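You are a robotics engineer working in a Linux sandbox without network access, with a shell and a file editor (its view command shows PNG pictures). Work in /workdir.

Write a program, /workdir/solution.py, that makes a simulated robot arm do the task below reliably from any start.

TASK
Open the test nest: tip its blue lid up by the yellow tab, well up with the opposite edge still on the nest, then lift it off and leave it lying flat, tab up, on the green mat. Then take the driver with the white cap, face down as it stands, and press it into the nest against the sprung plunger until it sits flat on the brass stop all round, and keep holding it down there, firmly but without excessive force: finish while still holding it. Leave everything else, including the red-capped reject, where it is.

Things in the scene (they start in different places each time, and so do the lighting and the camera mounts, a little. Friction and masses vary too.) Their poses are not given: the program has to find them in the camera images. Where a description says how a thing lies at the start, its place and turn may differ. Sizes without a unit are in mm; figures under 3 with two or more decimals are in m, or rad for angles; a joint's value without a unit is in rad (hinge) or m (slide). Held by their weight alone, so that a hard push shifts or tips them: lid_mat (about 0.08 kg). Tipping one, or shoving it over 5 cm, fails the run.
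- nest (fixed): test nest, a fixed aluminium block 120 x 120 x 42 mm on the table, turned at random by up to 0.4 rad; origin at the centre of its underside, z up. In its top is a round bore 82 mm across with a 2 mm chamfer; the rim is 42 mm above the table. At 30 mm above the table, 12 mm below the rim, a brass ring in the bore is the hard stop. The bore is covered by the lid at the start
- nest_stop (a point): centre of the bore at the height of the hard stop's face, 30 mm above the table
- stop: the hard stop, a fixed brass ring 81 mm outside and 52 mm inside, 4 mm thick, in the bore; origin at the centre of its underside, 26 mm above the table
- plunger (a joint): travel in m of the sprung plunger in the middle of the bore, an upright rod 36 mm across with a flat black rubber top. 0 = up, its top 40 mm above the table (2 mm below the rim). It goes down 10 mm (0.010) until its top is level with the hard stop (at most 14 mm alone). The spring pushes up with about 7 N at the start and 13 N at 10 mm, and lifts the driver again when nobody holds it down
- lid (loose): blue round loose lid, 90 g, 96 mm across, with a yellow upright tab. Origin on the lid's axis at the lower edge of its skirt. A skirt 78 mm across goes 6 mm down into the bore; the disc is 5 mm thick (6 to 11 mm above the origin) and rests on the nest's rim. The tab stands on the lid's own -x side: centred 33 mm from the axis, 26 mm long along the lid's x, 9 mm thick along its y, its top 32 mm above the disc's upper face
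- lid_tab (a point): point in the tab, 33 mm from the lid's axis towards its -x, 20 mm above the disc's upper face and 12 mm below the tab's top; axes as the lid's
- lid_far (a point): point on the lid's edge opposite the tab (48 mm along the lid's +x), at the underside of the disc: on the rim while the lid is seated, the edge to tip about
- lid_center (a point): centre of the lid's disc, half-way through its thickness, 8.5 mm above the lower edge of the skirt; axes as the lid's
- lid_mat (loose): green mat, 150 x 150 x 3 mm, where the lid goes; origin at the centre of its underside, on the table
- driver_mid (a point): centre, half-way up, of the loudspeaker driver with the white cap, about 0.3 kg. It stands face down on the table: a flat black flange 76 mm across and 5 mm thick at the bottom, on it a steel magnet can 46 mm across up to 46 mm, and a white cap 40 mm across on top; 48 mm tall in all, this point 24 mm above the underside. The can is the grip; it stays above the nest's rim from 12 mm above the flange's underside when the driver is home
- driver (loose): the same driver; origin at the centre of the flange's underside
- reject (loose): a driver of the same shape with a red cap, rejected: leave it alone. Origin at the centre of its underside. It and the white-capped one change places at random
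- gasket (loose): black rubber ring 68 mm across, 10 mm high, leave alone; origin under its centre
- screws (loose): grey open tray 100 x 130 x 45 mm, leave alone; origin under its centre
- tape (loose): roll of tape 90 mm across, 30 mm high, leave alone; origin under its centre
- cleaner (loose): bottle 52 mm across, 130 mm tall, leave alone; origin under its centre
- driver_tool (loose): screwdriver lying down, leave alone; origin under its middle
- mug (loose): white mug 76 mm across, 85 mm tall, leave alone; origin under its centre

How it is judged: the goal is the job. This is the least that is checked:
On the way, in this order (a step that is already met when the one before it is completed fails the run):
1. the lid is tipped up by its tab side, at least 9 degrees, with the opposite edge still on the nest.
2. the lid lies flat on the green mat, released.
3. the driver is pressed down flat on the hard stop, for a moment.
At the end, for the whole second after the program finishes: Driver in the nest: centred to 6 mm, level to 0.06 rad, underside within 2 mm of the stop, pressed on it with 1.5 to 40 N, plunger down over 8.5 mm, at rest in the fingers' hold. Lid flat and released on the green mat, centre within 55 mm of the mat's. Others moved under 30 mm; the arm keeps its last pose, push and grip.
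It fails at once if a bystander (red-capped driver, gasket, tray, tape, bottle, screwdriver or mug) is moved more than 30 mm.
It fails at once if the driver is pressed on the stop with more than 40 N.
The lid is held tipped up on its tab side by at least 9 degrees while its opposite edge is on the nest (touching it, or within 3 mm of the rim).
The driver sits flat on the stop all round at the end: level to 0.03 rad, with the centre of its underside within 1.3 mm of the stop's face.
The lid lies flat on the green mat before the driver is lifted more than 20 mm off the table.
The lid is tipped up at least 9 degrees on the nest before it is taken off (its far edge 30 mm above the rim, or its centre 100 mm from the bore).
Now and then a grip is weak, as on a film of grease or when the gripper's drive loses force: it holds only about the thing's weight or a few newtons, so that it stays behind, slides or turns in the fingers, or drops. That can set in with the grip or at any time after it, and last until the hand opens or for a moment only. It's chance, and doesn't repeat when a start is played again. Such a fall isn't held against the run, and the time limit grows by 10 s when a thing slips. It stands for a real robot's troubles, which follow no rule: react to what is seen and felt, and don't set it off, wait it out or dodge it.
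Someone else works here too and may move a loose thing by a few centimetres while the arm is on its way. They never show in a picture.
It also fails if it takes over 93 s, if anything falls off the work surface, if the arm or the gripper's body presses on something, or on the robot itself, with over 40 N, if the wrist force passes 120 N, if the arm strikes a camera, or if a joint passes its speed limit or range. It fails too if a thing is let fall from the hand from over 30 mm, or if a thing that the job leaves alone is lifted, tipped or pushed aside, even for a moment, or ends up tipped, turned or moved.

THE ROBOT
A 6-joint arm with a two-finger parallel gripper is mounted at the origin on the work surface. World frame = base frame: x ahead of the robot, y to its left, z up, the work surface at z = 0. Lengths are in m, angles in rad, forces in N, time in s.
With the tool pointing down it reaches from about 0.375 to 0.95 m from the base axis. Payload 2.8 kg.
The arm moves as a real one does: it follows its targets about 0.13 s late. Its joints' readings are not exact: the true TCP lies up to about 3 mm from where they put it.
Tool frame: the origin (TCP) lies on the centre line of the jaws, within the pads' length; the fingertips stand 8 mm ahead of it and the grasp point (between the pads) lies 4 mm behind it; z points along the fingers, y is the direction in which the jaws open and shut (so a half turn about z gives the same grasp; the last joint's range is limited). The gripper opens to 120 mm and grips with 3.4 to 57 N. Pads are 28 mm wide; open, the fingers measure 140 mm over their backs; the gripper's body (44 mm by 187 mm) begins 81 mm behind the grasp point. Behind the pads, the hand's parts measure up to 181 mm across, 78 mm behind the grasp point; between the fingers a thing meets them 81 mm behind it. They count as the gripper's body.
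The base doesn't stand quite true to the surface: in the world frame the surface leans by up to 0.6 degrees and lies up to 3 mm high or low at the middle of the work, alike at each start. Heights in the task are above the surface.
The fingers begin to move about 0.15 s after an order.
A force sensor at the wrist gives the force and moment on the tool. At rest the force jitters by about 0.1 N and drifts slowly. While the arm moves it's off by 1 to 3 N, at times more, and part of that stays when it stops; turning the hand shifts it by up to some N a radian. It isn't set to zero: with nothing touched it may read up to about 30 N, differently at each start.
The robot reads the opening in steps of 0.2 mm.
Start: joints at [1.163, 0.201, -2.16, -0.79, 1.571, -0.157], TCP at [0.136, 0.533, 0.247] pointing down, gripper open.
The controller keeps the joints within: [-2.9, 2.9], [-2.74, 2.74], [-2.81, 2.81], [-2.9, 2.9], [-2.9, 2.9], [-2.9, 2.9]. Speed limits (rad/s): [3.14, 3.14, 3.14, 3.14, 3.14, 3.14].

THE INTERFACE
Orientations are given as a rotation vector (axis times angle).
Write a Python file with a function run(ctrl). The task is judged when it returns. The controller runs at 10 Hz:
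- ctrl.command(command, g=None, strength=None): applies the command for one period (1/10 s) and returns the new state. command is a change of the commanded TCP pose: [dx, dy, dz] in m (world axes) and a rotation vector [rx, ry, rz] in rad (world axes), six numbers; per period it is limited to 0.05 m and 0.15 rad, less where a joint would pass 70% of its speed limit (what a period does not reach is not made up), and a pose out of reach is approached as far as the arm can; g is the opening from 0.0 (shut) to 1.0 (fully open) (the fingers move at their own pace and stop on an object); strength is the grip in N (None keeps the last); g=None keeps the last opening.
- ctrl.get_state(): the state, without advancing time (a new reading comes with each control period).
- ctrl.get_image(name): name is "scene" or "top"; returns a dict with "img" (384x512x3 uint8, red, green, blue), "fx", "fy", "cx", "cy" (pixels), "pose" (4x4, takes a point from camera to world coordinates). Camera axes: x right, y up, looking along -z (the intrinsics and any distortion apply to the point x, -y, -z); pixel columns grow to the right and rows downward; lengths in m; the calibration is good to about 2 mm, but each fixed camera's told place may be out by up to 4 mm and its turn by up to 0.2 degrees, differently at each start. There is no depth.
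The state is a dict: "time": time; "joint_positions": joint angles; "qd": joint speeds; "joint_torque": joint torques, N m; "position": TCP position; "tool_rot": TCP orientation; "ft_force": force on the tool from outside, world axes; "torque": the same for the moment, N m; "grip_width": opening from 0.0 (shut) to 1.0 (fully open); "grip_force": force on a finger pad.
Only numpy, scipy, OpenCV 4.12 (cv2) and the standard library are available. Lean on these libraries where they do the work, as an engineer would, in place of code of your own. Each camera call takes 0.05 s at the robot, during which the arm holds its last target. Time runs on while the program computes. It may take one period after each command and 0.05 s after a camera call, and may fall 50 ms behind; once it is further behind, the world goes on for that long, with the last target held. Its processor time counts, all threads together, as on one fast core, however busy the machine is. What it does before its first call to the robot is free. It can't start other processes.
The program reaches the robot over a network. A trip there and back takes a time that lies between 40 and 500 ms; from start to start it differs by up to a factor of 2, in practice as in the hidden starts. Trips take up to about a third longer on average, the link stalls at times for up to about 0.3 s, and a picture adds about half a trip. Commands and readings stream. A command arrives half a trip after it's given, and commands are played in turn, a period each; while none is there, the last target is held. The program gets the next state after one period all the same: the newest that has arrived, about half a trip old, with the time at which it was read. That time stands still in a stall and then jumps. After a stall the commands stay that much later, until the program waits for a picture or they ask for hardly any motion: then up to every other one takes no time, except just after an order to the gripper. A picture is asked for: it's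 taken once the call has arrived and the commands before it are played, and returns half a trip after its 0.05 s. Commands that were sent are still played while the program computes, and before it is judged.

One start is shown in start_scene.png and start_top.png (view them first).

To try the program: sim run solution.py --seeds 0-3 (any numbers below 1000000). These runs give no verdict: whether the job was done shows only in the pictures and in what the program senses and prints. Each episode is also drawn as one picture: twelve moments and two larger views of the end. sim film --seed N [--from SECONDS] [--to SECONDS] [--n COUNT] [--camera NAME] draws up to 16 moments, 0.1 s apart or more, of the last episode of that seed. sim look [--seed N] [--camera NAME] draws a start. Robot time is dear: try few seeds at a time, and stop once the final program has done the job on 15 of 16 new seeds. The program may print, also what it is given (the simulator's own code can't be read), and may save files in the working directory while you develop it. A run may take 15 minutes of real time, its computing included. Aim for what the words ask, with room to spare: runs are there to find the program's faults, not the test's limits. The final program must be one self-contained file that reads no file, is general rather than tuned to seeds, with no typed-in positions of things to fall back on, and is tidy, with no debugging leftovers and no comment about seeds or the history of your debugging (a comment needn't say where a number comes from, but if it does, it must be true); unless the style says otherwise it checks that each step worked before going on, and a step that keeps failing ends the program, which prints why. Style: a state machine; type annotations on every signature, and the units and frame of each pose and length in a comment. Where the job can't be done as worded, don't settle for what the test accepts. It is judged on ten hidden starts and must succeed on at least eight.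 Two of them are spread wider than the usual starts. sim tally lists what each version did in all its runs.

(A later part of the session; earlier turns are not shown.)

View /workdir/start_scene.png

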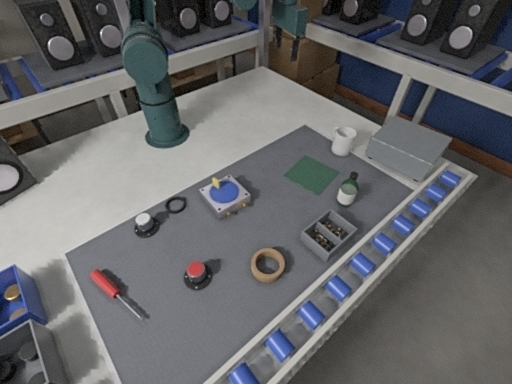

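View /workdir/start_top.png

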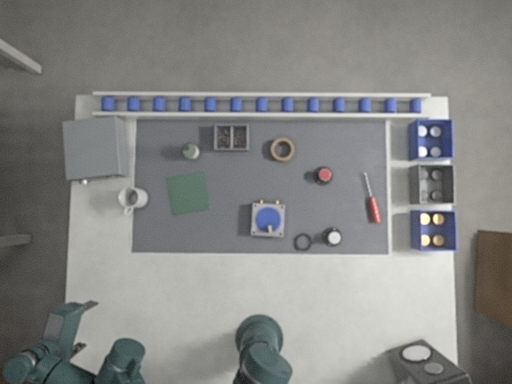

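```bash
cd /workdir; mkdir -p logs; cat > exp.py <<'E'
import numpy as np, pickle
from scipy.spatial.transform import Rotation as R
np.set_printoptions(precision=2,suppress=True,linewidth=200)
def down(y): return R.from_euler('z',y)*R.from_euler('x',np.pi)
def run(ctrl):
    S={'s':ctrl.get_state()}; S['p']=S['s']['position'].copy(); S['r']=R.from_rotvec(S['s']['tool_rot']); out=[]
    def step(p,r,tag,**k):
        s=ctrl.command(np.r_[p-S['p'],(r*S['r'].inv()).as_rotvec()],**k); S.update(s=s,p=p.copy(),r=r)
        out.append(f"{tag} {s['time']:.2f} z{p[2]*1e3:.1f} e{(s['position']-p)*1e3} r{(R.from_rotvec(s['tool_rot'])*r.inv()).as_rotvec()*1e3//1} F{s['ft_force']} M{np.round(s['torque']*1e3)} w{s['grip_width']*120:.1f} g{s['grip_force']:.1f}")
    def mv(p,r,n,tag,**k):
        p0,r0=S['p'].copy(),S['r']; d=(r*r0.inv()).as_rotvec()
        for i in range(1,n+1):
            u=(1-np.cos(np.pi*i/n))/2; step(p0+u*(p-p0),R.from_rotvec(u*d)*r0,tag,**k)
    def hold(n,tag,**k):
        for i in range(n): step(S['p'],S['r'],tag,**k); k={}
    c=np.array([.6343,-.1222,0]); y=np.radians(-8.7); ax=np.array([np.cos(y),np.sin(y),0]); ay=np.array([-ax[1],ax[0],0]); Z=np.array([0,0,1.])
    t=c-.033*ax
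    mv(t+.2*Z,down(y),30,'go',g=.35); mv(t+.062*Z,down(y),14,'dn'); hold(8,'h')
    hold(14,'close',g=0,strength=5); hold(6,'firm',strength=40)
    piv=c+.048*ax+.042*Z; p0=S['p'].copy()
    for a in np.linspace(0,.35,16)[1:]:
        q=R.from_rotvec(a*ay); step(piv+q.apply(p0-piv),q*down(y),'tip')
    hold(8,'h')
    for i in range(10): step(S['p']-.0003*Z,S['r'],'push')
    hold(5,'h')
    mv(S['p']+.03*Z,S['r'],8,'up'); mv(S['p'],down(y),8,'lev'); hold(6,'h')
    m=np.array([.419,.19,0])-.033*ax
    mv(m+.1*Z,down(y),18,'carry'); mv(m+.04*Z,down(y),8,'dn'); hold(6,'h')
    for i in range(26): step(S['p']-.0005*Z,S['r'],'put')
    hold(5,'h'); hold(10,'open',g=.4); mv(m+.15*Z,down(y),8,'up')
    d=np.array([.547,-.2732,0]); mv(d+.15*Z,down(y),20,'go',g=.8); mv(d+.022*Z,down(y),14,'dn'); hold(6,'h'); hold(14,'close',g=0,strength=50)
    mv(d+.08*Z,down(y),10,'up'); hold(6,'h'); mv(c+.08*Z,down(y),14,'carry'); mv(c+.07*Z,down(y),5,'dn'); hold(6,'h')
    f0=S['s']['ft_force'][2]
    for i in range(70):
        step(S['p']-.0005*Z,S['r'],'press')
        if S['s']['ft_force'][2]-f0>22: break
    hold(15,'h')
    open('/workdir/logs/exp.txt','w').write('\n'.join(out))
E
sim run exp.py --seeds 0; sed -n '26,135p' logs/exp.txt
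```

```bash
cd /workdir; sed -n '158,205p;240,400p' logs/exp.txt
```

```text
seed 0: ran (37.07 s)
  peaks (forces smoothed over 0.04 s; joint_speed as a share of its limit): {'wrist_N': 27.46, 'joint_speed': 0.37}
seed 0 drawn, picture: /workdir/pics/film_17_0.png
1 run
go 2.47 z201.8 e[-59.18  87.03  12.99] r[ -5. -20. 187.] F[ 3.2   4.84 -7.74] M[ 58. -87. -11.] w41.9 g0.0
go 2.59 z201.0 e[-46.75  69.26  11.53] r[ -6. -19. 147.] F[ 2.23  4.33 -8.14] M[ 78. -76. -12.] w41.9 g0.0
go 2.67 z200.5 e[-42.17  62.6   11.05] r[ -6. -19. 132.] F[ 2.86  4.47 -8.29] M[ 38. -54. -11.] w41.9 g0.0
go 2.78 z200.1 e[-30.96  46.8    9.87] r[ -7. -19.  96.] F[ 4.12  4.45 -9.44] M[ 53. -50.  -3.] w41.9 g0.0
go 2.88 z200.0 e[-21.22  33.15   8.9 ] r[ -7. -19.  66.] F[ 3.2  3.5 -7.9] M[ 41. -58. -13.] w41.9 g0.0
dn 2.94 z198.3 e[-15.81  25.61  10.05] r[ -7. -19.  49.] F[ 3.93  4.92 -8.02] M[ 70. -85. -13.] w41.9 g0.0
dn 3.09 z193.2 e[-5.02 11.46 13.11] r[ -6. -15.  17.] F[ 3.19  5.16 -7.87] M[ 48. -56. -12.] w41.9 g0.0
dn 3.16 z184.9 e[-1.94  7.74 20.48] r[ -5. -14.   8.] F[ 2.94  4.03 -8.64] M[ 36. -68. -11.] w41.9 g0.0
dn 3.26 z174.0 e[ 0.51  4.99 30.52] r[ -5. -13.   2.] F[ 3.24  4.55 -7.75] M[ 66. -67.   6.] w41.9 g0.0
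dn 3.39 z160.9 e[ 0.56  4.67 40.02] r[-3. -8.  0.] F[ 2.66  4.38 -7.23] M[ 87. -53.  -4.] w41.9 g0.0
dn 3.50 z146.4 e[ 2.23  4.1  49.68] r[ -4. -10.   0.] F[ 3.1   4.97 -8.01] M[ 86. -48. -12.] w41.9 g0.0
dn 3.56 z131.0 e[ 4.26  3.42 62.2 ] r[ -5. -15.   0.] F[ 3.33  3.85 -7.46] M[ 73. -71. -12.] w41.9 g0.0
dn 3.69 z115.6 e[ 3.49  3.69 62.29] r[ -5. -13.   0.] F[ 2.72  4.2  -7.96] M[ 94. -44.   0.] w41.9 g0.0
dn 3.77 z101.1 e[ 3.19  3.76 65.67] r[ -4. -12.   0.] F[ 2.99  4.04 -7.45] M[ 81. -40.  -8.] w41.9 g0.0
dn 3.88 z88.0 e[ 3.41  3.69 63.33] r[ -5. -12.   0.] F[ 3.47  4.33 -7.96] M[ 75. -51.   4.] w41.9 g0.0
dn 4.00 z77.1 e[ 3.39  3.69 56.37] r[ -4. -12.   0.] F[ 2.13  5.08 -8.09] M[ 97. -54. -14.] w41.9 g0.0
dn 4.08 z68.8 e[ 3.34  3.7  53.06] r[ -4. -12.   0.] F[ 3.29  4.14 -7.45] M[ 86. -55.   3.] w41.9 g0.0
dn 4.19 z63.7 e[ 3.28  3.71 41.11] r[ -4. -11.   0.] F[ 3.15  3.8  -8.02] M[ 87. -61.  -9.] w41.9 g0.0
dn 4.28 z62.0 e[ 3.16  3.73 30.78] r[ -4. -11.   0.] F[ 2.95  4.46 -8.32] M[ 77. -47. -11.] w41.9 g0.0
h 4.38 z62.0 e[ 2.86  3.84 20.54] r[ -4. -11.   0.] F[ 2.38  5.01 -8.29] M[ 70. -38.  -9.] w41.9 g0.0
h 4.50 z62.0 e[ 2.43  3.99 10.56] r[ -4. -11.   0.] F[ 2.99  4.49 -8.29] M[ 81. -39.  -9.] w41.9 g0.0
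h 4.60 z62.0 e[2.08 3.87 6.04] r[ -4. -11.   0.] F[ 2.96  4.79 -8.31] M[ 78. -32.  14.] w41.9 g0.0
h 4.68 z62.0 e[2.17 3.55 4.79] r[ -4. -12.  -1.] F[ 2.4   4.18 -7.77] M[ 80. -34. -16.] w41.9 g0.0
h 4.80 z62.0 e[2.09 3.57 4.63] r[ -5. -12.  -1.] F[ 2.73  4.53 -8.08] M[ 80. -42.  -2.] w41.9 g0.0
h 4.89 z62.0 e[1.8  3.69 4.41] r[ -4. -12.  -1.] F[ 2.82  4.54 -8.22] M[ 91. -32.  -3.] w41.9 g0.0
h 4.99 z62.0 e[1.81 3.69 4.42] r[ -4. -12.  -1.] F[ 2.99  4.32 -7.93] M[ 73. -38. -12.] w41.9 g0.0
h 5.09 z62.0 e[1.84 3.66 4.46] r[ -4. -12.  -1.] F[ 2.86  4.57 -8.05] M[ 82. -59. -13.] w41.9 g0.0
close 5.17 z62.0 e[1.8  3.69 4.41] r[ -4. -12.  -1.] F[ 2.53  4.07 -8.09] M[ 85. -50.  -8.] w41.9 g0.0
close 5.30 z62.0 e[1.73 3.72 4.09] r[ -4. -11.  -1.] F[ 3.2   4.53 -8.22] M[ 78. -71. -11.] w41.9 g0.0
close 5.39 z62.0 e[1.57 3.79 3.77] r[ -4. -11.  -1.] F[ 2.76  4.7  -8.14] M[ 77. -59. -13.] w41.9 g0.0
close 5.50 z62.0 e[1.51 3.78 3.72] r[ -4. -11.  -1.] F[ 2.6   4.47 -8.41] M[ 81. -45.  -7.] w41.9 g0.0
close 5.60 z62.0 e[1.59 3.76 3.8 ] r[ -4. -11.  -1.] F[ 2.74  4.23 -8.17] M[ 78. -55. -18.] w28.4 g0.0
close 5.66 z62.0 e[1.5  3.76 3.72] r[ -4. -11.  -1.] F[ 3.6   5.69 -8.13] M[ 16. -78. -26.] w13.3 g1.0
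close 5.78 z62.0 e[1.55 2.89 4.  ] r[ -7. -11.  -2.] F[ 2.31  1.95 -7.66] M[-448.   61.  -83.] w9.4 g5.0
close 5.90 z62.0 e[1.58 2.88 4.01] r[ -7. -11.  -2.] F[ 2.39  2.11 -7.63] M[-431.   42.  -94.] w9.4 g5.0
close 5.99 z62.0 e[1.61 2.86 4.04] r[ -7. -11.  -2.] F[ 2.29  2.31 -7.85] M[-457.  106. -110.] w9.4 g5.0
close 6.08 z62.0 e[1.63 2.88 4.06] r[ -6. -11.  -2.] F[ 1.85  1.68 -7.35] M[-505.  168.  -94.] w9.4 g5.0
close 6.17 z62.0 e[1.63 2.9  4.06] r[ -6. -11.  -2.] F[ 1.6   1.46 -7.29] M[-586.  221. -103.] w9.4 g5.0
close 6.26 z62.0 e[1.63 2.93 4.06] r[ -6. -11.  -2.] F[ 1.39  1.3  -7.18] M[-630.  267. -111.] w9.4 g5.0
close 6.40 z62.0 e[1.63 2.95 4.05] r[ -6. -11.  -2.] F[ 1.05  0.84 -7.03] M[-686.  331. -115.] w9.4 g5.0
close 6.49 z62.0 e[1.64 2.97 4.05] r[ -6. -11.  -2.] F[ 1.23  0.99 -7.09] M[-695.  330. -108.] w9.4 g5.0
firm 6.60 z62.0 e[1.64 2.97 4.05] r[ -6. -11.  -2.] F[ 1.15  0.89 -6.87] M[-688.  341. -109.] w9.4 g5.0
firm 6.69 z62.0 e[1.63 2.96 4.06] r[ -6. -11.  -2.] F[ 1.05  0.98 -6.88] M[-685.  336. -109.] w9.4 g5.0
firm 6.80 z62.0 e[1.61 2.32 4.14] r[ -7. -11.  -3.] F[ 1.91 -0.54 -8.69] M[-1102.   157.  -226.] w8.8 g40.0
firm 6.90 z62.0 e[1.64 2.36 4.18] r[ -8. -11.  -3.] F[ 1.95 -0.83 -8.14] M[-1178.   128.  -225.] w8.8 g40.0
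firm 7.00 z62.0 e[1.63 2.36 4.16] r[ -8. -11.  -3.] F[ 2.05 -0.37 -8.18] M[-1168.   136.  -234.] w8.8 g40.0
firm 7.08 z62.0 e[1.62 2.33 4.11] r[ -7. -11.  -3.] F[ 2.39 -0.66 -8.31] M[-1122.    97.  -218.] w8.8 g40.0
tip 7.19 z63.9 e[1.14 2.41 2.23] r[-11. -34.  -3.] F[ 2.27 -0.61 -7.92] M[-1120.   110.  -229.] w8.8 g40.0
tip 7.30 z65.8 e[0.62 2.49 0.37] r[-15. -57.  -3.] F[ 2.19 -0.53 -8.12] M[-1115.   109.  -209.] w8.8 g40.0
tip 7.38 z67.6 e[ 0.04  2.57 -1.48] r[-18. -80.  -3.] F[ 2.28 -0.88 -8.09] M[-1150.   121.  -213.] w8.8 g40.0
tip 7.47 z69.5 e[-0.6   2.68 -3.36] r[ -22. -103.   -3.] F[ 2.72 -1.03 -6.96] M[-1197.   -70.  -247.] w8.8 g40.0
tip 7.58 z71.3 e[-1.43  2.59 -5.52] r[ -20. -108.   -6.] F[ 2.19 -1.7   0.28] M[-1368.  -465.  -264.] w8.8 g40.0
tip 7.68 z73.1 e[-1.83  2.61 -6.25] r[ -17. -109.   -6.] F[ 1.6   0.45 -0.11] M[-1030.  -540.  -156.] w8.8 g40.0
tip 7.79 z74.9 e[-1.97  2.58 -6.27] r[ -15. -108.   -7.] F[ 2.53  1.64 -0.71] M[-855. -576. -110.] w8.8 g40.0
tip 7.90 z76.7 e[-2.04  2.59 -6.17] r[ -15. -106.   -7.] F[ 2.03  1.84 -0.05] M[-814. -516.  -94.] w8.8 g40.0
tip 8.00 z78.4 e[-2.18  2.64 -6.23] r[ -15. -106.   -7.] F[1.42 1.46 0.4 ] M[-772. -448. -104.] w8.8 g40.0
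tip 8.07 z80.2 e[-2.55  2.73 -6.77] r[ -16. -112.   -8.] F[ 2.27  2.1  -0.17] M[-772. -488. -133.] w8.8 g40.0
tip 8.19 z81.9 e[-2.62  2.8  -6.61] r[ -15. -108.   -8.] F[1.66 1.99 0.88] M[-727. -383. -131.] w8.8 g40.0
tip 8.30 z83.6 e[-2.7   2.91 -6.58] r[ -14. -105.   -8.] F[1.9  1.69 0.82] M[-676. -378. -107.] w8.8 g40.0
tip 8.39 z85.3 e[-2.76  3.38 -6.73] r[ -13. -108.   -7.] F[1.55 2.36 1.31] M[-498. -370.  -74.] w8.8 g40.0
tip 8.50 z86.9 e[-2.88  3.43 -6.66] r[ -13. -106.   -7.] F[2.11 2.68 0.52] M[-509. -389.  -84.] w8.8 g40.0
tip 8.59 z88.6 e[-3.13  3.49 -6.78] r[ -13. -107.   -8.] F[ 2.79  2.31 -1.24] M[-535. -507.  -87.] w8.8 g40.0
h 8.70 z88.6 e[-2.29  3.89 -4.74] r[ -8. -82.  -7.] F[ 3.32  2.8  -3.14] M[-338. -589.  -52.] w8.8 g40.0
h 8.79 z88.6 e[-1.92  4.51 -2.89] r[ -3. -60.  -7.] F[ 3.78  3.98 -6.11] M[-133. -549.  -51.] w8.8 g40.0
h 8.89 z88.6 e[-1.72  5.02 -0.77] r[  2. -36.  -7.] F[ 2.44  4.31 -8.66] M[   1. -426.  -67.] w8.8 g40.0
h 8.94 z88.6 e[-1.08  4.96  0.02] r[  4. -26.  -7.] F[ 2.83  4.2  -9.28] M[  -7. -466.  -60.] w8.8 g40.0
h 9.05 z88.6 e[-0.63  4.33  1.11] r[  2. -15.  -5.] F[ 2.46  3.93 -9.33] M[ -20. -466.  -74.] w8.8 g40.0
h 9.18 z88.6 e[0.22 4.34 2.24] r[  0. -12.  -3.] F[ 2.75  4.39 -8.92] M[  -9. -459.  -59.] w8.8 g40.0
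h 9.28 z88.6 e[0.74 4.37 2.76] r[ -1. -11.  -2.] F[ 2.78  4.46 -8.95] M[   7. -465.  -64.] w8.8 g40.0
h 9.38 z88.6 e[1.11 4.34 3.1 ] r[ -2. -11.  -1.] F[ 3.03  4.69 -9.18] M[   2. -468.  -64.] w8.8 g40.0
push 9.45 z88.3 e[1.26 4.29 3.53] r[ -2. -11.  -1.] F[ 2.8   4.52 -9.17] M[   6. -455.  -55.] w8.8 g40.0
push 9.60 z88.0 e[1.45 4.22 4.02] r[ -3. -11.   0.] F[ 2.9   4.38 -8.97] M[   3. -478.  -61.] w8.8 g40.0
push 9.70 z87.7 e[1.49 4.18 4.37] r[ -3. -11.   0.] F[ 2.73  4.3  -9.04] M[  13. -467.  -60.] w8.8 g40.0
push 9.78 z87.4 e[1.53 4.14 4.71] r[ -3. -11.   0.] F[ 2.68  4.27 -9.01] M[  -1. -470.  -69.] w8.8 g40.0
push 9.90 z87.1 e[1.53 4.11 5.01] r[ -4. -11.   0.] F[ 2.7   4.52 -9.21] M[   1. -464.  -74.] w8.8 g40.0
push 9.99 z86.8 e[1.54 4.09 5.31] r[ -4. -11.   0.] F[ 2.74  4.4  -9.04] M[  -2. -472.  -61.] w8.8 g40.0
push 10.07 z86.5 e[1.54 4.09 5.61] r[ -4. -11.   0.] F[ 2.75  4.14 -8.94] M[   7. -467.  -69.] w8.8 g40.0
push 10.20 z86.2 e[1.54 4.07 5.93] r[ -4. -11.   0.] F[ 2.76  4.2  -9.03] M[   6. -465.  -61.] w8.8 g40.0
push 10.26 z85.9 e[1.56 4.07 6.15] r[ -4. -11.   0.] F[ 2.47  4.43 -8.85] M[ -13. -464.  -73.] w8.8 g40.0
push 10.39 z85.6 e[0.99 4.26 5.14] r[-3. -9.  0.] F[ 2.86  4.56 -9.51] M[  19. -475.  -61.] w8.8 g40.0
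h 10.49 z85.6 e[0.9  4.26 4.77] r[-3. -8.  0.] F[ 2.75  4.24 -9.03] M[  10. -472.  -47.] w8.8 g40.0
h 10.57 z85.6 e[1.01 4.26 4.47] r[-3. -9.  0.] F[ 2.52  4.32 -9.12] M[  10. -454.  -58.] w8.8 g40.0
h 10.68 z85.6 e[1.67 4.03 4.47] r[ -4. -11.   0.] F[ 3.15  4.55 -8.71] M[   4. -476.  -67.] w8.8 g40.0
h 10.79 z85.6 e[1.75 3.98 4.19] r[ -4. -11.   0.] F[ 2.6   4.32 -8.96] M[  20. -466.  -57.] w8.8 g40.0
h 10.89 z85.6 e[1.93 3.96 4.25] r[ -4. -11.   0.] F[ 2.82  4.45 -8.52] M[  25. -450.  -69.] w8.8 g40.0
up 10.97 z86.7 e[1.97 3.93 3.1 ] r[ -4. -12.   0.] F[ 2.73  4.63 -8.78] M[  20. -469.  -62.] w8.8 g40.0
up 11.10 z90.0 e[ 2.04  3.91 -0.11] r[ -4. -12.   0.] F[ 2.85  4.29 -8.84] M[   1. -470.  -54.] w8.8 g40.0
up 11.20 z94.8 e[ 2.07  3.9  -4.96] r[ -4. -12.   0.] F[ 2.88  4.58 -8.89] M[  13. -453.  -51.] w8.8 g40.0
up 11.27 z100.6 e[  2.07   3.9  -10.7 ] r[ -4. -12.   0.] F[ 2.76  4.61 -8.93] M[   7. -465.  -67.] w8.8 g40.0
up 11.39 z106.3 e[  2.06   3.92 -16.45] r[ -4. -12.   0.] F[ 2.72  4.46 -8.74] M[   2. -457.  -57.] w8.8 g40.0
up 11.49 z111.2 e[  1.08   4.13 -20.71] r[-3. -9.  0.] F[  2.56   4.65 -10.34] M[   7. -479.  -52.] w8.8 g40.0
up 11.57 z114.4 e[  0.31   4.51 -19.9 ] r[-3. -7.  0.] F[ 3.   4.6 -9.3] M[   2. -493.  -66.] w8.8 g40.0
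up 11.69 z115.6 e[  1.19   4.16 -12.45] r[ -4. -10.   0.] F[ 2.64  3.87 -8.49] M[   2. -465.  -61.] w8.8 g40.0
lev 11.80 z115.6 e[ 1.82  3.97 -5.17] r[-2.  1.  0.] F[ 3.07  4.57 -8.82] M[   9. -476.  -54.] w8.8 g40.0
lev 11.89 z115.6 e[ 1.87  3.99 -0.63] r[ 4. 39.  0.] F[ 3.48  3.93 -9.39] M[  20. -464.  -68.] w8.8 g40.0
lev 11.98 z115.6 e[1.94 3.95 2.4 ] r[12. 94.  0.] F[ 3.27  4.4  -8.85] M[   2. -462.  -52.] w8.8 g40.0
lev 12.07 z115.6 e[2.03 3.92 3.74] r[ 22. 160.   0.] F[ 3.1   4.23 -9.49] M[   5. -460.  -73.] w8.8 g40.0
lev 12.20 z115.6 e[4.56 3.02 6.37] r[ 25. 202.  -1.] F[ 3.53  4.04 -8.3 ] M[  -7. -490.  -49.] w8.8 g40.0
lev 12.28 z115.6 e[4.41 3.71 5.99] r[ 28. 232.  -1.] F[ 2.81  4.99 -9.39] M[  44. -412.  -48.] w8.8 g40.0
lev 12.40 z115.6 e[4.75 5.9  5.67] r[ 23. 203.   2.] F[ 2.44  4.82 -9.37] M[  57. -340.  -50.] w8.8 g40.0
lev 12.49 z115.6 e[4.85 6.48 5.59] r[ 17. 159.   3.] F[ 2.97  5.12 -8.75] M[  56. -275.  -44.] w8.8 g40.0
h 12.54 z115.6 e[4.7  6.52 5.49] r[ 12. 127.   3.] F[ 2.85  4.81 -8.75] M[  68. -199.  -26.] w8.8 g40.0
h 12.68 z115.6 e[4.23 6.63 5.92] r[ 0. 49.  3.] F[ 2.3   4.19 -9.58] M[ 89. -63. -19.] w8.8 g40.0
h 12.79 z115.6 e[5.03 6.35 8.53] r[-7.  7.  3.] F[ 2.65  4.98 -8.98] M[ 80. -43. -13.] w8.8 g40.0
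h 12.90 z115.6 e[ 5.63  6.25 10.1 ] r[ -9. -12.   3.] F[ 2.95  4.89 -8.83] M[123. -37.  -1.] w8.8 g40.0
h 12.98 z115.6 e[5.43 5.5  9.72] r[ -9. -17.   3.] F[ 3.17  4.14 -8.27] M[ 75. -46.  -1.] w8.8 g40.0
h 13.07 z115.6 e[3.91 5.05 7.54] r[ -7. -14.   1.] F[ 3.34  4.8  -8.9 ] M[ 90. -24. -15.] w8.8 g40.0
carry 13.15 z115.4 e[4.8  2.14 6.31] r[ -6. -13.   0.] F[ 3.31  4.34 -8.89] M[ 77. -17.  -8.] w8.8 g40.0
carry 13.28 z115.1 e[ 9.23 -5.38  5.51] r[ -5. -12.   0.] F[ 2.8   4.19 -8.94] M[ 76. -20.  -9.] w8.8 g40.0
carry 13.37 z114.5 e[ 17.32 -17.07   5.65] r[ -5. -12.  -1.] F[ 2.72  4.52 -8.77] M[ 83. -11. -11.] w8.8 g40.0
```

```text
dn 15.69 z40.0 e[ 1.04  3.55 33.85] r[ -3. -11.  -1.] F[ 3.3   4.31 -9.2 ] M[105. -32. -10.] w8.8 g40.0
h 15.80 z40.0 e[-1.54  2.79 21.  ] r[-5. -6. -1.] F[ 2.47  4.78 -9.16] M[ 83.  32. -13.] w8.8 g40.0
h 15.90 z40.0 e[-1.74  2.7  11.81] r[-5. -5. -1.] F[ 3.18  4.63 -9.2 ] M[ 91. -40. -15.] w8.8 g40.0
h 16.00 z40.0 e[-1.48  2.74  5.92] r[-5. -5. -2.] F[ 2.72  4.47 -8.97] M[84. -5.  0.] w8.8 g40.0
h 16.08 z40.0 e[-0.17  3.11  4.29] r[-5. -7. -2.] F[ 3.2   4.18 -9.15] M[ 81. -39.  -4.] w8.8 g40.0
h 16.20 z40.0 e[1.04 3.68 4.3 ] r[ -4. -11.  -1.] F[ 2.86  4.45 -9.05] M[109. -29.  -3.] w8.8 g40.0
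h 16.26 z40.0 e[1.31 3.83 4.37] r[ -4. -11.  -1.] F[ 2.96  4.58 -8.78] M[ 82. -19.  -1.] w8.8 g40.0
put 16.36 z39.5 e[1.53 4.   4.87] r[ -4. -12.   0.] F[ 2.88  4.56 -8.67] M[87. -8.  2.] w8.8 g40.0
put 16.50 z39.0 e[1.64 4.05 5.24] r[ -4. -12.   0.] F[ 2.79  4.57 -8.91] M[ 85. -21. -17.] w8.8 g40.0
put 16.59 z38.5 e[1.68 4.05 5.68] r[ -4. -12.   0.] F[ 2.69  4.35 -8.89] M[ 86. -32.  -8.] w8.8 g40.0
put 16.68 z38.0 e[1.65 4.06 6.01] r[ -4. -11.   0.] F[ 2.78  4.63 -8.52] M[ 98. -25.  -5.] w8.8 g40.0
put 16.80 z37.5 e[1.77 4.09 6.06] r[ -4. -12.  -1.] F[ 2.99  4.61 -8.6 ] M[ 96. -31.  -5.] w8.8 g40.0
put 16.88 z37.0 e[1.71 4.07 6.07] r[ -4. -11.  -1.] F[ 3.13  4.41 -8.74] M[ 86. -38.  -6.] w8.8 g40.0
put 16.99 z36.5 e[1.69 4.06 6.01] r[ -4. -11.  -1.] F[ 2.9   4.22 -8.72] M[ 85. -35.  -5.] w8.8 g40.0
put 17.10 z36.0 e[1.72 4.06 5.97] r[ -4. -11.  -1.] F[ 3.12  4.68 -8.55] M[ 78. -27. -15.] w8.8 g40.0
put 17.18 z35.5 e[1.72 4.06 6.06] r[ -4. -11.  -1.] F[ 2.76  4.46 -8.72] M[ 75. -26.   2.] w8.8 g40.0
put 17.27 z35.0 e[1.7  4.07 6.09] r[ -4. -11.  -1.] F[ 3.    4.54 -8.85] M[ 90. -15.   2.] w8.8 g40.0
put 17.38 z34.5 e[1.71 4.07 6.05] r[ -4. -11.  -1.] F[ 3.12  4.23 -8.78] M[ 86. -15.  -0.] w8.8 g40.0
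put 17.49 z34.0 e[1.72 4.07 6.03] r[ -4. -11.  -1.] F[ 2.86  4.14 -8.93] M[ 74. -18.  -3.] w8.8 g40.0
put 17.58 z33.5 e[1.72 4.06 6.06] r[ -4. -11.  -1.] F[ 2.71  4.29 -8.97] M[ 85. -14.  -0.] w8.8 g40.0
put 17.69 z33.0 e[1.72 4.07 6.02] r[ -4. -11.  -1.] F[ 2.67  4.34 -9.19] M[ 80. -15. -23.] w8.8 g40.0
put 17.78 z32.5 e[1.71 4.07 6.06] r[ -4. -11.  -1.] F[ 2.64  4.35 -8.93] M[ 83. -15.  -9.] w8.8 g40.0
put 17.89 z32.0 e[1.77 3.92 6.02] r[ -5. -12.  -1.] F[ 2.79  4.73 -8.93] M[ 57. -18.  -2.] w8.8 g40.0
put 17.98 z31.5 e[1.74 3.96 6.06] r[ -4. -12.  -1.] F[ 2.61  4.67 -8.93] M[ 91. -21.  11.] w8.8 g40.0
put 18.07 z31.0 e[1.75 3.93 6.14] r[ -4. -12.  -1.] F[ 2.87  4.84 -8.53] M[ 86. -23. -12.] w8.8 g40.0
put 18.17 z30.5 e[1.76 3.93 6.15] r[ -4. -12.  -1.] F[ 3.04  4.72 -8.85] M[ 88. -31. -21.] w8.8 g40.0
put 18.26 z30.0 e[1.76 3.93 6.19] r[ -4. -12.  -1.] F[ 2.9   4.39 -8.72] M[ 88. -18.  -7.] w8.8 g40.0
put 18.38 z29.5 e[1.75 3.94 6.1 ] r[ -4. -12.  -1.] F[ 2.84  4.56 -8.59] M[ 78. -24.  -3.] w8.8 g40.0
put 18.48 z29.0 e[1.75 3.93 6.1 ] r[ -4. -12.  -1.] F[ 3.07  4.31 -8.76] M[ 80. -40.  -9.] w8.8 g40.0
put 18.59 z28.5 e[1.77 3.94 6.03] r[ -4. -12.  -1.] F[ 2.81  4.48 -8.37] M[ 86. -37.  -3.] w8.8 g40.0
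put 18.68 z28.0 e[1.73 3.93 6.1 ] r[ -4. -11.  -1.] F[ 2.74  4.57 -8.66] M[ 88. -31.  -8.] w8.8 g40.0
put 18.79 z27.5 e[1.75 3.94 6.14] r[ -4. -12.  -1.] F[ 3.03  4.38 -8.72] M[ 97. -18. -12.] w8.8 g40.0
put 18.89 z27.0 e[1.77 3.94 6.15] r[ -4. -12.  -1.] F[ 3.1   4.48 -8.5 ] M[ 75. -24. -13.] w8.8 g40.0
h 18.99 z27.0 e[2.13 4.07 6.09] r[ -4. -13.  -1.] F[ 2.02  3.88 -4.75] M[ 23. 203. -11.] w8.8 g40.0
h 19.10 z27.0 e[2.53 4.2  6.03] r[ -3. -15.  -1.] F[ 1.22  3.84 -0.06] M[-36. 425. -14.] w8.8 g40.0
h 19.19 z27.0 e[2.89 4.33 6.  ] r[ -3. -16.  -1.] F[0.15 3.95 2.85] M[-58. 604.  -2.] w8.8 g40.0
h 19.27 z27.0 e[3.18 4.41 5.98] r[ -3. -18.  -1.] F[-0.29  3.86  4.95] M[-99. 717. -17.] w8.8 g40.0
h 19.40 z27.0 e[3.47 4.52 5.98] r[ -2. -18.  -1.] F[-0.17  3.63  5.11] M[-54. 655. -14.] w8.8 g40.0
open 19.50 z27.0 e[3.48 4.52 5.97] r[ -2. -19.  -1.] F[-0.09  3.88  5.17] M[-60. 657.  -8.] w8.8 g40.0
open 19.57 z27.0 e[3.48 4.52 5.98] r[ -2. -19.  -1.] F[0.13 3.99 5.08] M[-77. 640.  -9.] w8.8 g40.0
open 19.65 z27.0 e[3.5  4.52 5.99] r[ -2. -19.  -1.] F[0.01 3.85 5.12] M[-68. 658.   3.] w8.8 g40.0
open 19.77 z27.0 e[3.5  4.52 5.98] r[ -2. -19.  -1.] F[-0.14  3.88  5.11] M[-56. 645. -11.] w8.8 g40.0
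open 19.89 z27.0 e[2.59 4.2  4.78] r[ -3. -15.  -1.] F[ 2.75  4.86 -7.82] M[137. -65. -13.] w15.1 g0.0
open 19.98 z27.0 e[2.79 4.29 4.8 ] r[ -3. -15.  -1.] F[ 3.36  4.79 -7.67] M[ 134. -104.    0.] w37.2 g0.0
open 20.07 z27.0 e[2.49 4.24 4.62] r[ -4. -15.  -1.] F[ 3.23  5.12 -8.09] M[117. -65.  -7.] w46.4 g0.0
open 20.19 z27.0 e[2.41 4.16 4.59] r[ -4. -14.  -1.] F[ 3.02  4.77 -7.78] M[103. -38.  -2.] w47.8 g0.0
open 20.27 z27.0 e[2.4  4.13 4.56] r[ -4. -14.  -1.] F[ 2.87  4.42 -8.19] M[ 96. -48. -16.] w48.0 g0.0
open 20.38 z27.0 e[2.5  4.12 4.62] r[ -4. -15.   0.] F[ 3.06  4.41 -8.  ] M[ 77. -55.  -4.] w48.0 g0.0
dn 23.88 z86.0 e[ 0.83  5.21 59.61] r[-1. -7.  0.] F[ 2.99  4.7  -8.16] M[ 94. -50.  -4.] w96.0 g0.0
dn 24.00 z71.8 e[ 2.77  3.67 66.28] r[ -4. -12.   0.] F[ 2.54  4.3  -7.69] M[ 79. -57.  -2.] w96.0 g0.0
dn 24.06 z58.2 e[ 3.46  3.1  74.36] r[ -5. -13.   0.] F[ 2.57  4.77 -8.48] M[ 78. -41. -14.] w96.0 g0.0
dn 24.06 z46.1 e[ 3.46  3.1  86.5 ] r[ -5. -13.   0.] F[ 2.57  4.77 -8.48] M[ 78. -41. -14.] w96.0 g0.0
dn 24.27 z36.0 e[ 3.68  2.75 70.5 ] r[ -5. -13.   0.] F[ 3.32  4.54 -7.56] M[ 76. -51.   8.] w96.0 g0.0
dn 24.40 z28.3 e[ 3.49  2.87 59.09] r[ -5. -13.   0.] F[ 2.87  4.51 -7.9 ] M[ 66. -58.   1.] w96.0 g0.0
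dn 24.48 z23.6 e[ 1.95  3.75 53.46] r[-2. -9. -1.] F[ 1.47  4.91 -9.54] M[135.  48. -14.] w96.0 g0.0
dn 24.59 z22.0 e[ 2.95  3.07 45.62] r[ -6. -14.  -1.] F[ 3.31  4.5  -5.92] M[ 60. -51.  -2.] w96.0 g0.0
h 24.70 z22.0 e[ 0.6   4.78 30.59] r[-2. -9.  0.] F[ 2.47  4.53 -8.29] M[ 71. -56. -12.] w96.0 g0.0
h 24.77 z22.0 e[-0.56  5.53 22.59] r[-1. -7. -1.] F[ 1.95  4.35 -8.5 ] M[ 89. -18. -15.] w96.0 g0.0
h 24.90 z22.0 e[ 0.28  4.93 11.65] r[-2. -8. -1.] F[ 2.86  4.57 -8.13] M[ 54. -67.   1.] w96.0 g0.0
h 24.95 z22.0 e[0.71 4.75 8.89] r[-2. -9.  0.] F[ 3.1   4.61 -8.31] M[ 85. -65.  -9.] w96.0 g0.0
h 25.08 z22.0 e[1.2  4.41 4.66] r[ -3. -10.   0.] F[ 2.92  4.82 -8.62] M[ 94. -60.  -2.] w96.0 g0.0
h 25.18 z22.0 e[1.55 4.1  4.25] r[ -4. -11.  -1.] F[ 2.82  4.35 -8.05] M[ 72. -52.   0.] w96.0 g0.0
close 25.29 z22.0 e[1.85 3.91 4.44] r[ -4. -12.  -1.] F[ 2.97  4.51 -7.75] M[ 81. -48.  -8.] w96.0 g0.0
close 25.38 z22.0 e[1.85 3.93 4.38] r[ -4. -12.   0.] F[ 2.86  4.62 -8.26] M[ 86. -52.  -3.] w96.0 g0.0
close 25.44 z22.0 e[1.82 3.94 4.31] r[ -4. -12.   0.] F[ 2.81  4.61 -8.09] M[ 78. -44.   2.] w96.0 g0.0
close 25.59 z22.0 e[1.79 3.96 4.19] r[ -4. -12.  -1.] F[ 2.99  4.61 -7.72] M[ 84. -53.   2.] w92.6 g0.0
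close 25.69 z22.0 e[1.79 3.97 4.15] r[ -4. -12.   0.] F[ 2.85  4.62 -7.73] M[ 80. -44.  -4.] w69.5 g0.0
close 25.77 z22.0 e[1.42 3.28 4.15] r[ -7. -10.  -1.] F[ 0.99  1.21 -8.17] M[-384.  199.  -18.] w46.4 g0.5
close 25.78 z22.0 e[1.72 3.73 4.16] r[ -4. -12.  -1.] F[ 3.04  7.35 -5.11] M[ 7. 17. -5.] w45.4 g50.5
close 25.98 z22.0 e[1.85 3.92 4.2 ] r[ -4. -12.   0.] F[ 2.7   4.33 -7.44] M[-94. -31.  13.] w45.2 g50.0
close 26.10 z22.0 e[1.86 3.92 4.2 ] r[ -4. -12.   0.] F[ 2.85  4.45 -7.14] M[-17. -30.  -8.] w45.2 g50.0
close 26.19 z22.0 e[1.85 3.92 4.2 ] r[ -4. -12.   0.] F[ 2.78  4.51 -7.73] M[-69. -27.  -1.] w45.2 g50.0
close 26.29 z22.0 e[1.86 3.92 4.2 ] r[ -4. -12.   0.] F[ 3.03  4.47 -7.88] M[-45. -26. -11.] w45.2 g50.0
close 26.40 z22.0 e[1.85 3.92 4.19] r[ -4. -12.   0.] F[ 2.84  4.5  -7.48] M[-39. -26.  -8.] w45.2 g50.0
close 26.50 z22.0 e[1.85 3.92 4.2 ] r[ -4. -12.   0.] F[ 2.84  4.48 -7.38] M[-43. -16.  -7.] w45.2 g50.0
close 26.59 z22.0 e[1.85 3.92 4.2 ] r[ -4. -12.   0.] F[ 2.71  4.26 -7.48] M[-39. -28. -12.] w45.2 g50.0
up 26.69 z23.4 e[1.85 3.9  2.79] r[ -4. -12.   0.] F[ 2.95  4.57 -7.48] M[-32. -33.   2.] w45.2 g50.0
up 26.79 z27.5 e[ 1.85  3.92 -1.34] r[ -4. -12.   0.] F[ 2.78  4.53 -7.77] M[-30. -36.  -3.] w45.2 g50.0
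up 26.88 z34.0 e[ 1.87  3.92 -7.74] r[ -4. -12.   0.] F[ 2.9   4.43 -7.46] M[-34. -15.   6.] w45.2 g50.0
up 26.92 z42.0 e[  1.86   3.92 -15.83] r[ -4. -12.   0.] F[ 2.91  4.4  -7.59] M[-38. -28.  10.] w45.2 g50.0
up 26.92 z51.0 e[  1.86   3.92 -24.8 ] r[ -4. -12.   0.] F[ 2.91  4.4  -7.59] M[-38. -28.  10.] w45.2 g50.0
up 27.20 z60.0 e[  1.13   4.51 -31.93] r[-2. -8. -1.] F[  1.42   4.71 -12.53] M[137.  85.  -8.] w45.2 g50.0
up 27.30 z68.0 e[  4.23   2.39 -31.44] r[ -7. -16.  -1.] F[  4.28   3.73 -10.91] M[   6. -155.   -9.] w45.2 g50.0
up 27.39 z74.5 e[  3.07   3.18 -33.09] r[ -5. -13.   0.] F[  2.5    4.81 -12.36] M[94. -6. -1.] w45.2 g50.0
up 27.50 z78.6 e[  2.44   3.59 -28.2 ] r[ -4. -13.  -1.] F[  3.03   5.18 -10.75] M[ 79. -22.  -8.] w45.2 g50.0
up 27.60 z80.0 e[  2.6    3.58 -20.08] r[ -5. -13.   0.] F[  2.79   4.77 -10.88] M[ 87. -37.   1.] w45.2 g50.0
h 27.69 z80.0 e[  2.37   3.69 -12.25] r[ -5. -13.   0.] F[  2.9    4.44 -11.7 ] M[ 84. -21.  -5.] w45.2 g50.0
h 27.76 z80.0 e[ 2.31  3.77 -7.18] r[ -5. -13.   0.] F[  2.77   4.94 -10.81] M[ 80. -36.  -4.] w45.2 g50.0
h 27.89 z80.0 e[2.16 3.87 0.41] r[ -4. -13.   0.] F[  3.     4.47 -10.99] M[101. -37.  -4.] w45.2 g50.0
h 27.97 z80.0 e[2.12 3.89 2.8 ] r[ -4. -13.   0.] F[  2.71   4.16 -11.13] M[ 62. -44.  -3.] w45.2 g50.0
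h 28.08 z80.0 e[1.83 4.07 3.86] r[ -4. -12.   0.] F[  3.23   4.49 -11.15] M[ 92. -28.  -1.] w45.2 g50.0
h 28.19 z80.0 e[1.58 4.24 3.67] r[ -3. -11.   0.] F[  2.56   4.48 -11.12] M[ 78. -44.  -8.] w45.2 g50.0
carry 28.29 z80.0 e[0.52 2.32 3.71] r[ -3. -11.   0.] F[  2.89   4.71 -11.05] M[ 79. -46.  -5.] w45.2 g50.0
carry 28.39 z80.0 e[-2.74 -3.24  3.67] r[ -3. -11.   0.] F[  2.71   4.59 -11.34] M[ 81. -41. -22.] w45.2 g50.0
carry 28.42 z80.0 e[ -7.93 -12.26   3.69] r[ -3. -11.   0.] F[  2.55   4.73 -10.94] M[ 87. -39.   4.] w45.2 g50.0
carry 28.42 z80.0 e[-14.84 -24.21   3.69] r[ -3. -11.   0.] F[  2.55   4.73 -10.94] M[ 87. -39.   4.] w45.2 g50.0
carry 28.68 z80.0 e[-22.98 -38.22   3.67] r[ -4. -10.  -5.] F[  2.25   3.35 -11.22] M[-68.  43. -10.] w45.2 g50.0
carry 28.80 z80.0 e[-30.2  -49.31   3.41] r[ -2. -10.  -3.] F[  3.14   5.02 -11.09] M[144. -63.  -5.] w45.2 g50.0
carry 28.90 z80.0 e[-38.65 -63.55   3.44] r[-3. -9. -4.] F[  2.22   2.7  -10.89] M[-80.  19.  -2.] w45.2 g50.0
carry 28.98 z80.0 e[-45.17 -72.6    3.1 ] r[-2. -8. -3.] F[  3.1    4.08 -11.33] M[ 13. -13. -13.] w45.2 g50.0
carry 29.07 z80.0 e[-48.14 -77.81   3.63] r[-2. -9. -2.] F[  2.95   3.92 -11.47] M[65. 11. -3.] w45.2 g50.0
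carry 29.19 z80.0 e[-44.71 -76.83   6.49] r[ -5. -15.  -1.] F[  2.83   3.34 -10.77] M[ 63. -48. -10.] w45.2 g50.0
carry 29.28 z80.0 e[-42.5  -74.7    7.44] r[ -6. -16.   0.] F[  2.05   3.61 -10.9 ] M[ 50. -75. -10.] w45.2 g50.0
carry 29.36 z80.0 e[-41.01 -71.06   6.59] r[ -5. -15.   0.] F[  2.37   3.86 -10.96] M[76. -5. -1.] w45.2 g50.0
carry 29.47 z80.0 e[-33.91 -58.32   6.35] r[ -5. -14.   1.] F[  2.82   4.96 -10.91] M[ 91. -52. -11.] w45.2 g50.0
carry 29.57 z80.0 e[-24.87 -42.68   6.32] r[ -5. -15.   1.] F[  2.24   4.78 -11.42] M[115. -36.  -8.] w45.2 g50.0
dn 29.68 z79.0 e[-15.99 -26.97   6.43] r[ -4. -13.   1.] F[  2.6    4.97 -11.92] M[123. -51.  -9.] w45.2 g50.0
dn 29.77 z76.5 e[ -9.68 -15.66   8.23] r[ -4. -12.   1.] F[  2.48   5.83 -10.74] M[133. -78.   0.] w45.2 g50.0
dn 29.90 z73.5 e[-3.1  -4.17 10.85] r[ -4. -12.   0.] F[  3.37   5.31 -11.99] M[122. -78.  -8.] w45.2 g50.0
dn 30.00 z71.0 e[ 0.01  1.26 13.17] r[ -4. -12.   0.] F[  3.12   5.08 -11.66] M[144. -70.  -7.] w45.2 g50.0
dn 30.05 z70.0 e[ 0.84  2.61 14.07] r[ -4. -12.   0.] F[  3.31   4.88 -11.28] M[112. -84.  -3.] w45.2 g50.0
h 30.15 z70.0 e[ 1.51  3.58 13.55] r[ -4. -11.  -1.] F[  2.76   4.29 -10.56] M[ 91. -56. -10.] w45.2 g50.0
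h 30.15 z70.0 e[ 1.51  3.58 13.55] r[ -4. -11.  -1.] F[  2.76   4.29 -10.56] M[ 91. -56. -10.] w45.2 g50.0
h 30.38 z70.0 e[-0.13  4.25  6.38] r[-2. -4. -1.] F[  3.11   4.81 -11.92] M[ 89. -31. -16.] w45.2 g50.0
h 30.48 z70.0 e[0.72 4.06 4.67] r[-3. -7. -1.] F[  3.17   4.52 -11.01] M[ 80. -51.  -7.] w45.2 g50.0
h 30.57 z70.0 e[0.96 4.09 3.67] r[-3. -8. -1.] F[  2.97   4.11 -11.3 ] M[ 83. -54.   1.] w45.2 g50.0
h 30.70 z70.0 e[1.44 4.04 3.82] r[ -4. -10.  -1.] F[  2.88   4.69 -10.92] M[ 85. -59.  -3.] w45.2 g50.0
press 30.79 z69.5 e[1.63 4.02 4.48] r[ -4. -11.  -1.] F[  2.91   4.69 -10.8 ] M[ 88. -39. -14.] w45.2 g50.0
press 30.88 z69.0 e[1.66 4.02 5.  ] r[ -4. -11.  -1.] F[  2.88   4.53 -10.94] M[ 79. -34.  -2.] w45.2 g50.0
press 30.99 z68.5 e[1.74 3.99 5.57] r[ -4. -11.  -1.] F[  2.9    4.48 -10.73] M[ 96. -42.  -3.] w45.2 g50.0
press 31.07 z68.0 e[1.75 4.   6.09] r[ -4. -11.  -1.] F[  2.9    4.54 -10.78] M[ 86. -33. -15.] w45.2 g50.0
press 31.19 z67.5 e[2.01 3.93 6.47] r[ -4. -12.  -1.] F[  3.22   4.52 -10.73] M[ 89. -82.   0.] w45.2 g50.0
press 31.30 z67.0 e[1.57 4.08 5.86] r[ -4. -11.  -1.] F[  2.92   4.72 -11.02] M[ 80. -45.  -6.] w45.2 g50.0
press 31.35 z66.5 e[1.65 4.04 6.19] r[ -4. -11.  -1.] F[  3.11   4.54 -11.08] M[ 82. -43.  -7.] w45.2 g50.0
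press 31.48 z66.0 e[1.57 4.07 5.99] r[ -4. -11.  -1.] F[  2.92   4.65 -10.85] M[ 89. -38. -15.] w45.2 g50.0
press 31.56 z65.5 e[1.56 4.05 6.13] r[ -4. -11.  -1.] F[  2.97   4.5  -10.85] M[ 78. -46.  -7.] w45.2 g50.0
press 31.69 z65.0 e[1.49 4.07 5.93] r[ -4. -11.  -1.] F[  2.89   4.78 -11.11] M[ 93. -45. -13.] w45.2 g50.0
press 31.77 z64.5 e[1.52 4.07 6.  ] r[ -4. -11.  -1.] F[  2.78   4.54 -10.94] M[ 94. -18.  -3.] w45.2 g50.0
press 31.82 z64.0 e[1.8  4.   6.46] r[ -4. -11.  -1.] F[  3.32   4.63 -10.82] M[ 79. -56. -16.] w45.2 g50.0
press 31.98 z63.5 e[1.91 3.97 6.24] r[ -4. -12.  -1.] F[  3.04   4.64 -11.  ] M[ 72. -49.  -4.] w45.2 g50.0
press 32.06 z63.0 e[1.91 3.96 6.37] r[ -4. -12.  -1.] F[  2.89   4.73 -10.68] M[ 83. -51.  -0.] w45.2 g50.0
press 32.19 z62.5 e[1.81 3.96 6.19] r[ -4. -11.  -1.] F[  2.81   4.57 -10.91] M[ 84. -48. -10.] w45.2 g50.0
press 32.27 z62.0 e[1.82 3.98 6.35] r[ -4. -12.  -1.] F[  2.83   4.52 -11.11] M[ 81. -48. -15.] w45.2 g50.0
press 32.38 z61.5 e[1.76 4.   6.33] r[ -4. -11.  -1.] F[  2.8    4.54 -10.87] M[102. -45.  -7.] w45.2 g50.0
press 32.49 z61.0 e[1.89 3.98 6.43] r[ -4. -12.  -1.] F[  2.93   4.93 -10.25] M[124. -30. -15.] w45.2 g50.0
press 32.58 z60.5 e[2.17 3.93 6.85] r[ -4. -13.  -1.] F[ 2.58  4.78 -8.29] M[175.   9.   5.] w45.2 g50.0
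press 32.69 z60.0 e[2.53 3.88 7.26] r[ -4. -14.  -1.] F[ 1.83  4.4  -5.75] M[242.  28.  11.] w45.2 g50.0
press 32.78 z59.5 e[3.09 3.74 7.72] r[ -5. -15.   0.] F[ 1.81  4.63 -4.03] M[368.  66.  34.] w45.2 g50.0
press 32.87 z59.0 e[3.39 3.62 8.14] r[ -5. -16.   0.] F[ 1.77  4.66 -1.95] M[417.  92.  37.] w45.2 g50.0
press 32.98 z58.5 e[3.81 3.52 8.58] r[ -5. -18.   0.] F[ 1.09  4.72 -0.04] M[462. 117.  50.] w45.2 g50.0
press 33.10 z58.0 e[4.35 3.38 9.04] r[ -6. -19.   0.] F[1.18 4.84 1.52] M[497.  92.  43.] w45.2 g50.0
press 33.20 z57.5 e[4.79 3.29 9.5 ] r[ -6. -21.   0.] F[1.3  4.58 2.39] M[562.  88.  47.] w45.2 g50.0
press 33.27 z57.0 e[5.06 3.22 9.97] r[ -6. -22.   0.] F[1.44 4.55 3.16] M[575. 109.  57.] w45.2 g50.0
press 33.34 z56.5 e[ 5.38  3.16 10.46] r[ -6. -23.   0.] F[1.24 4.64 4.19] M[610. 107.  55.] w45.2 g50.0
press 33.49 z56.0 e[ 6.03  3.   10.94] r[ -6. -25.   0.] F[0.81 5.   5.94] M[687. 144.  76.] w45.2 g50.1
press 33.60 z55.5 e[ 6.46  2.91 11.37] r[ -7. -26.   0.] F[0.98 4.56 6.94] M[723. 158.  86.] w45.2 g50.1
press 33.67 z55.0 e[ 6.75  2.84 11.86] r[ -7. -27.   0.] F[0.79 4.55 8.08] M[750. 162.  85.] w45.2 g50.1
press 33.80 z54.5 e[ 7.3   2.72 12.33] r[ -7. -29.   0.] F[0.34 4.93 9.88] M[820. 255.  94.] w45.2 g50.1
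press 33.84 z54.0 e[ 7.46  2.7  12.83] r[ -7. -29.   0.] F[ 0.08  4.84 10.49] M[845. 292.  92.] w45.2 g50.1
press 33.98 z53.5 e[ 7.98  2.55 13.3 ] r[ -8. -31.   0.] F[-0.69  4.8  12.36] M[898. 347. 111.] w45.2 g50.1
h 34.09 z53.5 e[ 8.47  2.42 13.28] r[ -8. -32.   0.] F[-0.79  5.2  14.04] M[940. 386. 116.] w45.2 g50.1
h 34.17 z53.5 e[ 8.78  2.34 13.26] r[ -8. -33.   0.] F[-1.24  5.06 14.71] M[971. 399. 131.] w45.2 g50.1
h 34.29 z53.5 e[ 9.31  2.21 13.24] r[ -9. -35.   0.] F[-1.72  5.42 16.93] M[1023.  512.  147.] w45.2 g50.1
h 34.39 z53.5 e[ 9.6   2.11 13.23] r[ -9. -36.   0.] F[-2.58  5.54 18.79] M[1079.  673.  175.] w45.2 g50.1
h 34.39 z53.5 e[ 9.6   2.11 13.23] r[ -9. -36.   0.] F[-2.58  5.54 18.79] M[1079.  673.  175.] w45.2 g50.1
h 34.60 z53.5 e[ 9.75  2.03 13.22] r[ -9. -36.   0.] F[-2.45  5.47 18.94] M[1038.  653.  168.] w45.2 g50.1
h 34.70 z53.5 e[ 9.76  2.05 13.22] r[ -9. -36.   0.] F[-2.29  5.51 18.91] M[1055.  652.  177.] w45.2 g50.1
h 34.80 z53.5 e[ 9.74  2.04 13.2 ] r[ -9. -36.   0.] F[-2.54  5.61 18.76] M[1039.  655.  169.] w45.2 g50.1
h 34.88 z53.5 e[ 9.76  2.02 13.23] r[ -9. -36.   0.] F[-2.39  5.7  19.25] M[1032.  655.  182.] w45.2 g50.1
h 34.99 z53.5 e[ 9.75  2.02 13.22] r[-10. -36.   0.] F[-2.26  5.54 18.82] M[1034.  671.  188.] w45.2 g50.1
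h 35.07 z53.5 e[ 9.75  2.04 13.21] r[ -9. -36.   0.] F[-2.41  5.42 18.98] M[1040.  642.  165.] w45.2 g50.1
h 35.20 z53.5 e[ 9.76  2.03 13.23] r[ -9. -36.   0.] F[-2.49  5.51 18.87] M[1036.  647.  171.] w45.2 g50.1
h 35.28 z53.5 e[ 9.75  2.03 13.21] r[ -9. -36.   0.] F[-2.49  5.74 18.77] M[1029.  651.  159.] w45.2 g50.1
h 35.36 z53.5 e[ 9.75  2.03 13.21] r[ -9. -36.   0.] F[-2.41  5.42 18.92] M[1033.  652.  164.] w45.2 g50.1
h 35.49 z53.5 e[ 9.75  2.03 13.22] r[ -9. -36.   0.] F[-2.18  5.39 18.74] M[1043.  659.  167.] w45.2 g50.1
```

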